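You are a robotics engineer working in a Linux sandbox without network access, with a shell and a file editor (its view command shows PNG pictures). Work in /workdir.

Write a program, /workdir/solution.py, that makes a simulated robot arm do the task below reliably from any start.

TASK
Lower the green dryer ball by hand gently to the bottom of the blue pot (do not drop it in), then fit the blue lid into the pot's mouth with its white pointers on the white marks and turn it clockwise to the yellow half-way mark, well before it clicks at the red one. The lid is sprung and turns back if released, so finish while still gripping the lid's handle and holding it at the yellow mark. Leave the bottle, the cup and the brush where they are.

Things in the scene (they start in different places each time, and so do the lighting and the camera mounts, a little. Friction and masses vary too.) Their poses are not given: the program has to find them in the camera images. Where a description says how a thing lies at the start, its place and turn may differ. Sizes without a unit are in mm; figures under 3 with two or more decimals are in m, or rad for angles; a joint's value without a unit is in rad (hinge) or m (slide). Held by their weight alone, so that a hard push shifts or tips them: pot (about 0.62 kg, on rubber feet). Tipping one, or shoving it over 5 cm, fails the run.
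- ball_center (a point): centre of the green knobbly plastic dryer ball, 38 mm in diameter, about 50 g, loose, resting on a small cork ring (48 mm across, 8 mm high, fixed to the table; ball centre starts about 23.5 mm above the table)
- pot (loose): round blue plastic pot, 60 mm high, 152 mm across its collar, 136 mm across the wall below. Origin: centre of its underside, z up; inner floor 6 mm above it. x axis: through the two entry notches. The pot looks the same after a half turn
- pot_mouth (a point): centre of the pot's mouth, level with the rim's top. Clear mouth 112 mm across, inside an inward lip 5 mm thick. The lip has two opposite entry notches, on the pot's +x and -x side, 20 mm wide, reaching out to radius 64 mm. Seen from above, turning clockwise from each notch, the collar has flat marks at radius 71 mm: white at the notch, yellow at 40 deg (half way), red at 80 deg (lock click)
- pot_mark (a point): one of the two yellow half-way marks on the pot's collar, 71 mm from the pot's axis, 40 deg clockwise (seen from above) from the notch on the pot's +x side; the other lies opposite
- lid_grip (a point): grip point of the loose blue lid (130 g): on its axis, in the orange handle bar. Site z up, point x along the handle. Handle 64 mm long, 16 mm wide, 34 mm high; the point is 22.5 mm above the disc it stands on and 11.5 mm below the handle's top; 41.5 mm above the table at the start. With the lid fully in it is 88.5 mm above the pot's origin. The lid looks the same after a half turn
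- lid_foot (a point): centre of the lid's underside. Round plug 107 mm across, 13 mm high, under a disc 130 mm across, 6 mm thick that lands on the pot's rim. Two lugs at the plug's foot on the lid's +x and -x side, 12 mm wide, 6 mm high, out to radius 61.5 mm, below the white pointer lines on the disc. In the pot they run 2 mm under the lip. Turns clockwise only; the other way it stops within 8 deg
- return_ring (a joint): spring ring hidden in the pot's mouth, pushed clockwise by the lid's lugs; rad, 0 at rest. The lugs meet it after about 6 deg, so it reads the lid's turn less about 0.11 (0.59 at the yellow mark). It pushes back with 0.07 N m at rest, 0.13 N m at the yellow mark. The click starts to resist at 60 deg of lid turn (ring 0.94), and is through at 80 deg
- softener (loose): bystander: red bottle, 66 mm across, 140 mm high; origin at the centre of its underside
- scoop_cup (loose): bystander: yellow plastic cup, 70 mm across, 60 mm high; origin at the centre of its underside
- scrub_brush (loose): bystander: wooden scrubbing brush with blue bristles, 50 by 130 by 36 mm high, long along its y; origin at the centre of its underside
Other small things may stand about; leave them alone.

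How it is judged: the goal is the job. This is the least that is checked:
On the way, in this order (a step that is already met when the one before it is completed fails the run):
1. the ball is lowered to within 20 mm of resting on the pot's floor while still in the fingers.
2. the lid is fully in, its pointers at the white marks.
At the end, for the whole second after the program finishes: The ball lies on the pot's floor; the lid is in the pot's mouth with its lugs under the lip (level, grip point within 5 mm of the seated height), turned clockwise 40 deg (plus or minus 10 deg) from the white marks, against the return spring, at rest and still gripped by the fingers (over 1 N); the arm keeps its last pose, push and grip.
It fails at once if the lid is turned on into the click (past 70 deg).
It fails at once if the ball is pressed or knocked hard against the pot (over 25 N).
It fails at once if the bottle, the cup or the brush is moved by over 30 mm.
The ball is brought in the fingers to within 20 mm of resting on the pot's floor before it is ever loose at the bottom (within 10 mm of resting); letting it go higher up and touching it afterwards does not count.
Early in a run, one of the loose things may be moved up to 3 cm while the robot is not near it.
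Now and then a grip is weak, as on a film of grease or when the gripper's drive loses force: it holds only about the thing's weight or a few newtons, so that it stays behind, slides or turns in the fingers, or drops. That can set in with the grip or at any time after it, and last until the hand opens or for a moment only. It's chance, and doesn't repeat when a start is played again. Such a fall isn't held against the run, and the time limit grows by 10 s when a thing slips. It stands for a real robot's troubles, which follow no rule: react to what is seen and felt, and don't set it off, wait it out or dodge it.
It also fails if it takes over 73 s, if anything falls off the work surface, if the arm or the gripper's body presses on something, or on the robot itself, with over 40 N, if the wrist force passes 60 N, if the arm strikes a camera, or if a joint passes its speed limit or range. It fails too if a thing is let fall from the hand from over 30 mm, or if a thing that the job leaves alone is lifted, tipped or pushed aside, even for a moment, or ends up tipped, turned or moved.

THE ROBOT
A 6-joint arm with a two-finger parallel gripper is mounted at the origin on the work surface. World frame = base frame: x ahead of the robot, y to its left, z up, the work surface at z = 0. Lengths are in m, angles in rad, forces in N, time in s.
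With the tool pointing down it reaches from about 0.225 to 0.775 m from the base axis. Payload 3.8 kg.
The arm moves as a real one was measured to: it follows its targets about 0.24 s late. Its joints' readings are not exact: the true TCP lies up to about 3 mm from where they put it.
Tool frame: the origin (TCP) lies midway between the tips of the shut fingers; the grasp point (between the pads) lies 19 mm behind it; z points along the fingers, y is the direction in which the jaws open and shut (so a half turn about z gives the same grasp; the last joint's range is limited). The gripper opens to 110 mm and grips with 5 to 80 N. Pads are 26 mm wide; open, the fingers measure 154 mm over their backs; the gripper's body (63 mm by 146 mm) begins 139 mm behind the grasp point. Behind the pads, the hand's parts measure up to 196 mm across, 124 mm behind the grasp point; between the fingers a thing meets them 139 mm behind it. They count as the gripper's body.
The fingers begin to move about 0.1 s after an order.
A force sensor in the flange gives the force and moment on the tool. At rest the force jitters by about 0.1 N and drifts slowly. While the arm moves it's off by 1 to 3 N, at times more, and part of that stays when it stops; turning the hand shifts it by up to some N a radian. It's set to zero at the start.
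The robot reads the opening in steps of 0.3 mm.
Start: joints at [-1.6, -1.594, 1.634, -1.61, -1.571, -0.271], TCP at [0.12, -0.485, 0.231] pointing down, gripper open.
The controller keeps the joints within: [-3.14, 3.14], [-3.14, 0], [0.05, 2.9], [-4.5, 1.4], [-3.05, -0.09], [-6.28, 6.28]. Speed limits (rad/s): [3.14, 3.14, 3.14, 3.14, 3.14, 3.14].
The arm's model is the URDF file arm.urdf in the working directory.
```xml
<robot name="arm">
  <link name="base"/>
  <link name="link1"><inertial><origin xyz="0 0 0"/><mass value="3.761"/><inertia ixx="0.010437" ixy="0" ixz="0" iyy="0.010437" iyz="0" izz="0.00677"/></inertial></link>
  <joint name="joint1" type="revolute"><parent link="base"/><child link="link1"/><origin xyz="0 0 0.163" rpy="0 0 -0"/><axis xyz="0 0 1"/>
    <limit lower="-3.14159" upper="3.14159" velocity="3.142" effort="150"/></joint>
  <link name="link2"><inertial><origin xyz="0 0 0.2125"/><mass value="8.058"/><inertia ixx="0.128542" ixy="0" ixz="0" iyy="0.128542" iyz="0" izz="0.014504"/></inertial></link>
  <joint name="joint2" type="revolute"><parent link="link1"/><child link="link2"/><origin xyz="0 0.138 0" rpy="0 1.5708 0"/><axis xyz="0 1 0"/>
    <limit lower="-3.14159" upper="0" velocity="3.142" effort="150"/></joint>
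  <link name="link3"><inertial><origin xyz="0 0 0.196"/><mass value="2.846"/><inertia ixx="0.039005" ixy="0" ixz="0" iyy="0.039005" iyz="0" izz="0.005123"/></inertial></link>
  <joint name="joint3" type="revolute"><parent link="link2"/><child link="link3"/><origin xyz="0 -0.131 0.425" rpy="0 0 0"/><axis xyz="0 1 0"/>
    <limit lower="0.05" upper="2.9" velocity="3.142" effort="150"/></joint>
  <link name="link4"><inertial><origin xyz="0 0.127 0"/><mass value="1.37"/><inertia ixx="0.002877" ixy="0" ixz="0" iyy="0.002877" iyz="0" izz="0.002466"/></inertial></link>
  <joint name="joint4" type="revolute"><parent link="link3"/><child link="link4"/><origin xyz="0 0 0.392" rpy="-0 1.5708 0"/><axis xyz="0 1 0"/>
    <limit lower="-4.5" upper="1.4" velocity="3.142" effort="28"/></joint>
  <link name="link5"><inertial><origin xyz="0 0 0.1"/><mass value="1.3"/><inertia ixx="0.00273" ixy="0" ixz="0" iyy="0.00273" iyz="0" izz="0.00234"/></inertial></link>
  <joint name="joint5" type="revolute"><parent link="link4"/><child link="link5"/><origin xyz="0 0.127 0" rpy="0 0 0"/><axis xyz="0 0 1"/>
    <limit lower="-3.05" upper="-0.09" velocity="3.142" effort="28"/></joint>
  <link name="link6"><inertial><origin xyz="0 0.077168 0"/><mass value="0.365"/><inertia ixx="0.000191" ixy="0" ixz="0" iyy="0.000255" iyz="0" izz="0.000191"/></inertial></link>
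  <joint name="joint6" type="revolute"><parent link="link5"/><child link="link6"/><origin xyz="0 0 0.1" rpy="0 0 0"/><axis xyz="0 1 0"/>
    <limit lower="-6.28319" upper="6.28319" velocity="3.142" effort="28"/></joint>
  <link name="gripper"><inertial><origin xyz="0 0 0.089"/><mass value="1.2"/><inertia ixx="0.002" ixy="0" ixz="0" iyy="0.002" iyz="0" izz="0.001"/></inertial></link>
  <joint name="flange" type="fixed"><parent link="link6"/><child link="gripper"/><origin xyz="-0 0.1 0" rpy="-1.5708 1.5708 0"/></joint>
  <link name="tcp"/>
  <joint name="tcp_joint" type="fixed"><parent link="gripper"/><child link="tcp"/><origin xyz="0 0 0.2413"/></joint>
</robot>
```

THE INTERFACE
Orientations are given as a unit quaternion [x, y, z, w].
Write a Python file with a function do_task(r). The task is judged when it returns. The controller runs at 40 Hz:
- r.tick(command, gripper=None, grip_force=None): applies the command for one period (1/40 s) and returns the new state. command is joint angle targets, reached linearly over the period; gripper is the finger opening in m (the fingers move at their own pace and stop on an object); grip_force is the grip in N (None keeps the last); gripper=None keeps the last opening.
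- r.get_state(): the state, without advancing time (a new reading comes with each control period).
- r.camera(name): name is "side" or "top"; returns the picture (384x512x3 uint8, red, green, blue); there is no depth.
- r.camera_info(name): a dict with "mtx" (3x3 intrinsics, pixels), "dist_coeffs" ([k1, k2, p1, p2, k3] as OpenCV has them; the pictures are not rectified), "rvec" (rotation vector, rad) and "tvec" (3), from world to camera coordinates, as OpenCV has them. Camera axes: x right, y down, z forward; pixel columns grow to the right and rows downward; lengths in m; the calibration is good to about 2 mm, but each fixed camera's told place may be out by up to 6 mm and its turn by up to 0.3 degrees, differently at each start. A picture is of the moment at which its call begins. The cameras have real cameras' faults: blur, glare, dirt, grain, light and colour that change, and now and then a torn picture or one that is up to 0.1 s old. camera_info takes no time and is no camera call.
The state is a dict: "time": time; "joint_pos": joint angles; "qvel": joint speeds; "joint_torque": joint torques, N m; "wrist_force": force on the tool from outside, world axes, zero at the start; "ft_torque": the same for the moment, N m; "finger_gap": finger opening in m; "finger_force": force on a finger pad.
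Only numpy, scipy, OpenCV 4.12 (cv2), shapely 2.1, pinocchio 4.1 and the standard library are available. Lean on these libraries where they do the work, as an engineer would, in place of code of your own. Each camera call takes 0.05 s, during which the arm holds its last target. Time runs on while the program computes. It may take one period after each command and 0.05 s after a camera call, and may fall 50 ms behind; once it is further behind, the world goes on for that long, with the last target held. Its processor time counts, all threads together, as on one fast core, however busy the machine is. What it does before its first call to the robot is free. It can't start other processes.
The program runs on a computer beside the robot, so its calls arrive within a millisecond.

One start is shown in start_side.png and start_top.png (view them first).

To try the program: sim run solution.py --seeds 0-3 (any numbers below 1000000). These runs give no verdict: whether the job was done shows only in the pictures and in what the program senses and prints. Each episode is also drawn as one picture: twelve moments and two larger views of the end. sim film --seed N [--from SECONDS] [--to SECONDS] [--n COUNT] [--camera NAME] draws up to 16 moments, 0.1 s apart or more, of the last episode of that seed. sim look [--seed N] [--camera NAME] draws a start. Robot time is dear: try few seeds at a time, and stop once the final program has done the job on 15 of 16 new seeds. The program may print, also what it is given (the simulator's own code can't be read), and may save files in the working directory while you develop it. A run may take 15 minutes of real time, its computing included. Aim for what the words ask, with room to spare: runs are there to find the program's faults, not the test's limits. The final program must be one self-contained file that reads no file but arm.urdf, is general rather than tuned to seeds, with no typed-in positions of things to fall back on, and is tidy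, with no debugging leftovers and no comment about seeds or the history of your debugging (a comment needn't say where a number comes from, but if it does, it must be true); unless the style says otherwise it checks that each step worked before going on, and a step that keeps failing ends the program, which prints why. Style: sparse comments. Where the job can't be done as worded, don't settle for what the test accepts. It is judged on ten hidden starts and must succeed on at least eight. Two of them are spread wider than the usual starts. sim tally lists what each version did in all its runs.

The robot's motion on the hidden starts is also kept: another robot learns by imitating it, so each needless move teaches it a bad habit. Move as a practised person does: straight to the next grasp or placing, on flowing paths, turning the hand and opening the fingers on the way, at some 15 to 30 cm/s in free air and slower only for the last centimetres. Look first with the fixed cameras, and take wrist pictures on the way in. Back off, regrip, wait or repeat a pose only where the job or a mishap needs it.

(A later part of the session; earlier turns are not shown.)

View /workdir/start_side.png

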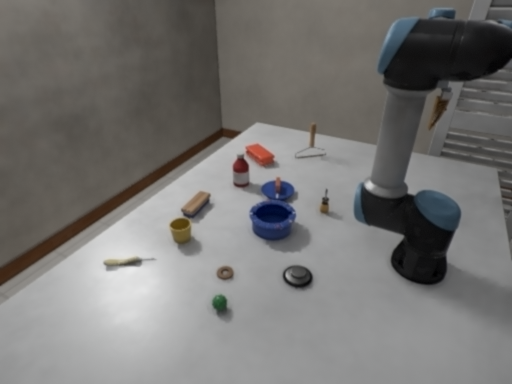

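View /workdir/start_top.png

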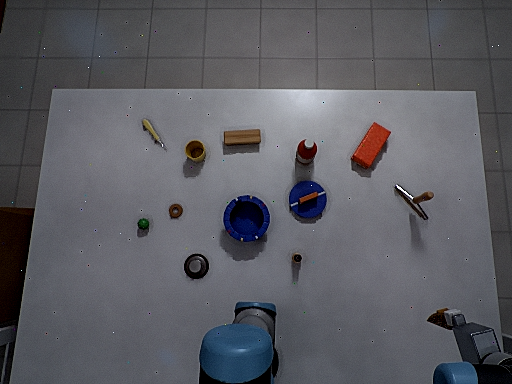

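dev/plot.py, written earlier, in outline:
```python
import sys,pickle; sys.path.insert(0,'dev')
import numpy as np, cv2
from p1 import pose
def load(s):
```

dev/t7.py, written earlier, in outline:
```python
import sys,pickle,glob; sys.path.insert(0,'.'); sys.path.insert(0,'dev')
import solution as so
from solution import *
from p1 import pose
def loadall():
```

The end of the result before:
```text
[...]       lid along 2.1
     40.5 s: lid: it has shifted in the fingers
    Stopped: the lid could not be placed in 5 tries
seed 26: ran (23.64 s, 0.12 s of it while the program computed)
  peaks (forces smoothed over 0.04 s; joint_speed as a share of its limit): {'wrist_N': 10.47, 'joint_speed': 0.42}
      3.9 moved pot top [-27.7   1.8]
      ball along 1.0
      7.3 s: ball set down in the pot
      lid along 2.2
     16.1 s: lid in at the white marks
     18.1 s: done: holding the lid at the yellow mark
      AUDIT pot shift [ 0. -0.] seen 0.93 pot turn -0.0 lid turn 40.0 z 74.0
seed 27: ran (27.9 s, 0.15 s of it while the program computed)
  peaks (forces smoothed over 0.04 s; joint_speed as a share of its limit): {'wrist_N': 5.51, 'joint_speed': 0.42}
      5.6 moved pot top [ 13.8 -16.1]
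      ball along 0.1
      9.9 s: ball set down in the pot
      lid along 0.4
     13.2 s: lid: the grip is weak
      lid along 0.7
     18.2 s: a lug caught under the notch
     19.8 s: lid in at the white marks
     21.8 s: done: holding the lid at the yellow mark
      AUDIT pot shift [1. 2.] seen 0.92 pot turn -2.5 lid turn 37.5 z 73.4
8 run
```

```bash
cd /workdir; python3 - <<'E'
import sys; sys.path.insert(0,'dev')
from plot import *
np.set_printoptions(precision=2,suppress=True,linewidth=200)
D=load(20); N=D['d']['notes']; e=N['end']; print(N)
for i in range(0,len(D['t']),25): print(D['t'][i],D['qc'][i],D['q'][i,5].round(2),np.degrees(D['x'][i,3]).round(1),D['M'][i])
d=load(25)['d']; T=[]
for k,(n,st,im) in enumerate(d['pics'][:20]): print(k,n,st['time'])
cv2.imwrite('/tmp/z.png',np.vstack([np.hstack([cv2.resize(d['pics'][k][2][100:300,120:370,::-1],None,fx=2.2,fy=2.2,interpolation=2) for k in ks]) for ks in((0,3,10),(12,15,16))]))
E
```

View /tmp/z.png

```text
{'end': 648, 'end_pic': 18, 'pot': array([ 0.48, -0.06]), 'pot_yaw': np.float64(0.03490658503988659), 'side_offset': array([0.01, 0.  ]), 'final_yaw': np.float64(0.008726646259971648)}
0.475 [-1.6  -1.59  1.63 -1.61 -1.57 -0.27] -0.27 103.9 [ 0. -0. -0.]
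1.1 [-1.34 -1.67  1.77 -1.67 -1.57  0.47] 0.15 88.0 [-0.01 -0.01  0.03]
1.725 [-0.98 -1.63  1.82 -1.76 -1.57  1.4 ] 1.06 55.7 [-0.04 -0.06  0.06]
2.35 [-0.65 -1.45  1.72 -1.84 -1.57  2.3 ] 1.98 22.9 [-0.04 -0.06  0.14]
3.075 [-0.37 -1.16  1.46 -1.86 -1.57  3.21] 2.95 -14.5 [-0.07 -0.11  0.22]
3.7 [-0.36 -1.09  1.56 -2.05 -1.57  3.23] 3.23 -25.6 [-0.1  -0.05  0.24]
4.325 [-0.36 -1.08  1.57 -2.06 -1.57  3.23] 3.23 -25.7 [-0.12 -0.05  0.26]
5.0 [-0.36 -1.12  1.51 -1.96 -1.57  3.23] 3.23 -25.7 [-0.11 -0.05  0.24]
5.725 [-0.38 -1.47  1.81 -1.9  -1.57  3.22] 3.22 -25.7 [-0.05  0.1   0.26]
6.35 [-0.41 -1.52  2.04 -2.1  -1.57  3.18] 3.18 -25.7 [-0.11 -0.01  0.25]
6.975 [-0.41 -1.47  2.08 -2.18 -1.57  3.18] 3.18 -25.7 [-0.09 -0.06  0.24]
7.6 [-0.41 -1.47  2.08 -2.18 -1.57  3.18] 3.18 -25.7 [-0.07  0.05  0.25]
8.275 [-0.41 -1.55  2.   -2.02 -1.57  3.2 ] 3.18 -25.7 [-0.11 -0.06  0.24]
8.9 [-0.16 -1.51  1.88 -1.94 -1.57  4.22] 3.81 -53.3 [-0.15 -0.01  0.27]
9.625 [ 0.03 -1.37  1.84 -2.03 -1.57  5.07] 4.97 -104.2 [0.02 0.01 0.22]
10.25 [ 0.03 -1.33  1.89 -2.13 -1.57  5.07] 5.07 -108.5 [-0.12  0.02  0.21]
10.925 [ 0.03 -1.33  1.89 -2.13 -1.57  5.07] 5.07 -108.5 [-0.11  0.18  0.24]
11.55 [ 0.01 -1.44  1.76 -1.89 -1.57  5.13] 5.07 -108.8 [-0.03 -0.01  0.23]
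12.175 [-0.31 -1.57  1.87 -1.87 -1.57  5.67] 5.47 -144.0 [-0.09  0.07  0.13]
12.8 [-0.41 -1.58  1.93 -1.92 -1.57  5.84] 5.82 -177.0 [-0.08  0.05  0.07]
13.575 [-0.41 -1.57  1.96 -1.96 -1.57  5.84] 5.84 -178.0 [-0.05  0.08  0.09]
14.2 [-0.41 -1.55  1.98 -2.   -1.57  5.84] 5.84 -178.0 [-0.05  0.08  0.05]
14.825 [-0.41 -1.54  2.   -2.03 -1.57  5.84] 5.84 -178.0 [-0.04  0.09  0.1 ]
15.45 [-0.41 -1.54  2.   -2.03 -1.57  5.87] 5.84 -178.1 [-0.08  0.09  0.1 ]
16.075 [-0.41 -1.54  2.   -2.03 -1.57  6.24] 6.1 166.8 [0.74 0.1  0.15]
16.7 [-0.41 -1.54  2.   -2.03 -1.57  6.54] 6.28 156.7 [0.26 0.03 0.13]
17.475 [-0.41 -1.54  2.   -2.03 -1.57  6.54] 6.28 156.5 [0.18 0.08 0.12]
18.1 [-0.41 -1.54  2.   -2.03 -1.57  6.37] 6.28 156.5 [0.21 0.05 0.13]
18.725 [-0.41 -1.54  2.   -2.03 -1.57  6.  ] 6.13 165.1 [0.22 0.   0.1 ]
19.35 [-0.41 -1.54  2.   -2.03 -1.57  5.84] 5.85 -178.8 [-0.05  0.06  0.06]
19.975 [-0.41 -1.58  1.94 -1.93 -1.57  5.84] 5.84 -178.0 [-0.05  0.06  0.05]
20.6 [-0.66 -1.73  1.92 -1.77 -1.57  5.58] 5.72 -178.0 [-0.01  0.01  0.06]
21.225 [-1.06 -1.77  1.96 -1.76 -1.57  5.19] 5.33 -178.0 [-0.07  0.06  0.06]
0 top 0.0
1 top 0.05
2 top 0.1
3 side 0.15
4 side 0.2
5 side 0.25
6 top 3.2417
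7 side 3.4917
8 top 5.1917
9 top 7.0917
10 side 7.3417
11 top 9.4917
12 top 10.6417
13 side 10.8917
14 top 12.5917
15 side 14.6667
16 side 14.7167
17 side 14.7667
18 top 19.1167
19 side 21.0917
```

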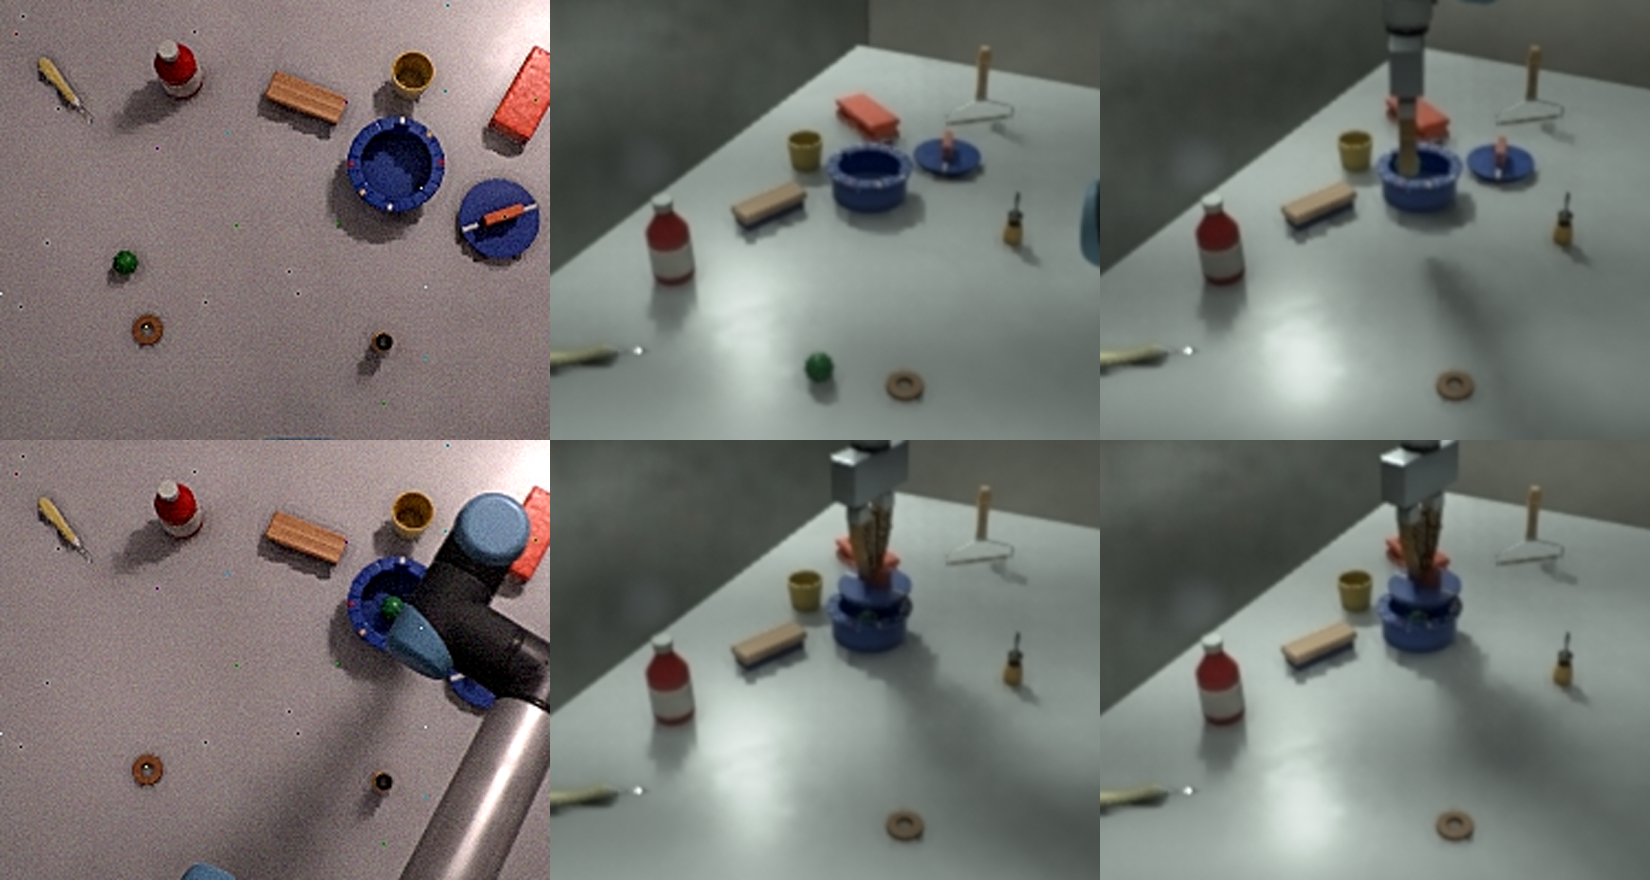

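```bash
cd /workdir; cat > dev/t10.py <<'E'
import sys; sys.path.insert(0,'dev')
from t7 import *
d=pickle.load(open('dev/data/r25.pkl','rb')); P=d['pics']
class A:
    i=0
    def picture(s,n): s.i+=1; return P[s.i-1][2]
    def camera_info(s,n): return d['info'][n]
a=A(); S=Scene(a,a); cam=S.cameras['side']; print(S.pot.side_offset*1e3,S.rim_offset*1e3,S.lid.side_offset*1e3,S.error*1e3)
x=pose(P[11][1]['joint_pos']); e=View(S.cameras['top'],P[11][2]).locate(CAP,x[:2],.04,x[2]+WRIST_HEIGHT)[0]-x[:2]; print(e*1e3)
v=View(cam,P[16][2]); x=pose(P[16][1]['joint_pos']); z=x[2]-LID_GRIP.z-LID_DROOP; g=x[:2]+e+S.rim_offset
T=[]
for reach in(.03,.005):
    xy,seen=v.locate(LID,g,reach,z,half='far'); print((xy-g)*1e3,seen)
u0=cam.project(at(g,z)).astype(int)-28
for vv,m,ps,zz in((v,LID,(g,xy),z),(View(cam,P[3][2]),POT,(S.pot.xy+S.pot.side_offset,S.pot.xy+S.rim_offset),0)):
  for src in(np.uint8(np.clip(vv.rgb[...,::-1]*200,0,255)),cv2.cvtColor(np.uint8(np.clip(vv.maps['blue']*800+50,0,255)),8)):
    I=cv2.resize(src[u0[1]:u0[1]+56,u0[0]:u0[0]+56],None,fx=7,fy=7,interpolation=cv2.INTER_CUBIC)
    for p,c in zip(ps,((0,255,0),(0,0,255))):
        for q in cam.outline(m,at(p,zz))[0]: cv2.circle(I,tuple(((q-u0+.5)*7).astype(int)),1,c)
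    T.append(I)
cv2.imwrite('/tmp/z.png',np.hstack(T))
E
python3 dev/t10.py
```

View /tmp/z.png

```text
[2.4 2.1] [0.5 5.9] [-1.8 10.2] [-1.7 -1.8]
[-5.6  4.7]
[-7.  -6.7] 0.6382978723404256
[-6.8 -6.9] 0.5957446808510638
```

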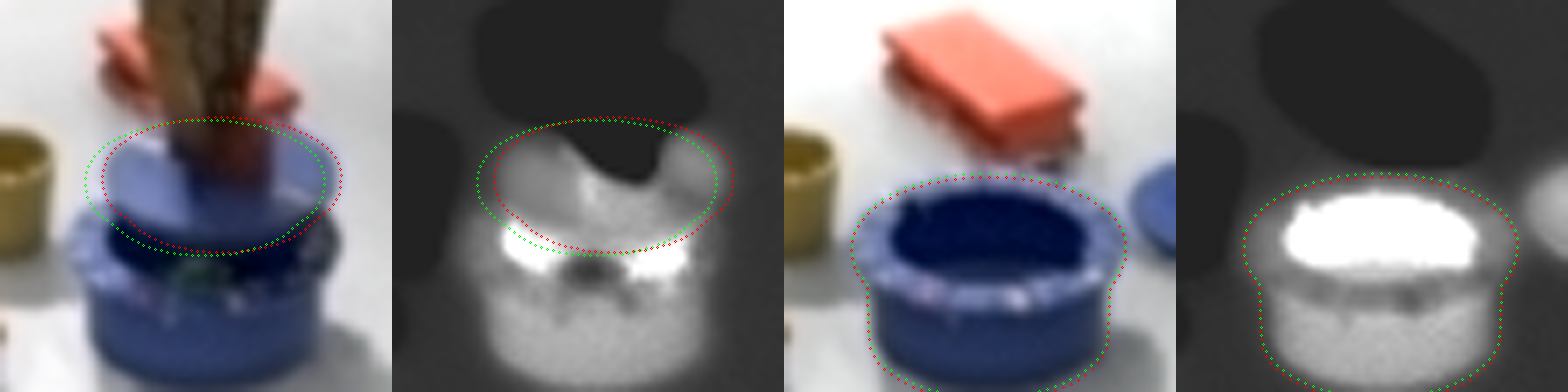

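```bash
cd /workdir; cat >> dev/t10.py <<'E'
T=[]; top=S.cameras['top']
for k in (6,8,9,11,12,14):
    x=pose(P[k][1]['joint_pos']); v=View(top,P[k][2]); xy,seen=v.locate(CAP,x[:2],.04,x[2]+WRIST_HEIGHT); print(k,x*1e3,(xy-x[:2])*1e3,seen)
    u0=top.project(at(xy,x[2]+.39)).astype(int)-28; I=cv2.resize(P[k][2][u0[1]:u0[1]+56,u0[0]:u0[0]+56,::-1],None,fx=5,fy=5,interpolation=0)
    for q in top.outline(CAP,at(xy,x[2]+WRIST_HEIGHT))[0]: cv2.circle(I,tuple(((q-u0+.5)*5).astype(int)),1,(0,255,0))
    T.append(I)
U=[]
print('lid0',S.lid.xy*1e3,np.degrees(S.lid.yaw),'pot',S.pot.xy*1e3,np.degrees(S.pot.yaw),'ball off',S.ball.side_offset*1e3)
for k in (6,8,9,11): print(k,[(np.round(o[0]*1e3,1),round(o[1],2)) for o in [View(top,P[k][2]).locate(t.model,t.xy,.04) for t in(S.lid,S.pot)]])
for k in (3,7,10,13):
    v=View(cam,P[k][2]); xy,seen=v.locate(LID,S.lid.xy+S.lid.side_offset,.04); print(k,(xy-S.lid.side_offset)*1e3,seen)
    u0=cam.project(at(xy,0)).astype(int)-28; I=cv2.resize(P[k][2][u0[1]:u0[1]+56,u0[0]:u0[0]+56,::-1],None,fx=5,fy=5,interpolation=2)
    for q in cam.outline(LID,at(xy,0))[0]: cv2.circle(I,tuple(((q-u0+.5)*5).astype(int)),1,(0,255,0))
    U.append(I)
cv2.imwrite('/tmp/z.png',np.vstack([np.hstack(T),np.hstack(U+[U[0]*0]*2)]))
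E
python3 dev/t10.py
```

View /tmp/z.png

```text
[2.4 2.1] [0.5 5.9] [-1.8 10.2] [-1.7 -1.8]
[-5.6  4.7]
[-7.  -6.7] 0.6382978723404256
[-6.8 -6.9] 0.5957446808510638
6 [390.9 109.9 132.2 735.1] [-7.2  0.1] 0.8125
8 [466.1 267.4  11.6 449.6] [-8.2 -0.7] 0.9270833333333334
9 [552.7   6.6 116.6 449.5] [-6.5  1.8] 0.9583333333333334
11 [ 604.  -162.5   17.7  449.6] [-5.6  4.7] 0.9791666666666666
12 [ 574.3 -224.3  103.7  967. ] [-5.7  5.5] 0.96875
14 [ 509.8 -317.8   26.  1867.5] [-4.   5.4] 0.9895833333333334
lid0 [ 515.8 -326.4] 107.0 pot [ 599.5 -161.7] 169.5 ball off [4.7 5.8]
6 [(array([ 516. , -326.6]), np.float64(0.94)), (array([ 599.5, -161.7]), np.float64(0.94))]
8 [(array([ 501.6, -307.2]), np.float64(0.96)), (array([ 599.5, -161.7]), np.float64(0.93))]
9 [(array([ 501.9, -307.4]), np.float64(0.97)), (array([ 599.3, -161.6]), np.float64(0.9))]
11 [(array([ 496. , -314.3]), np.float64(0.35)), (array([ 576.5, -134.4]), np.float64(0.34))]
3 [ 519.1 -337.3] 0.9166666666666666
7 [ 519.5 -330.6] 0.7604166666666666
10 [ 504.1 -314.1] 0.7708333333333334
13 [ 503.5 -313.1] 0.8854166666666666
```

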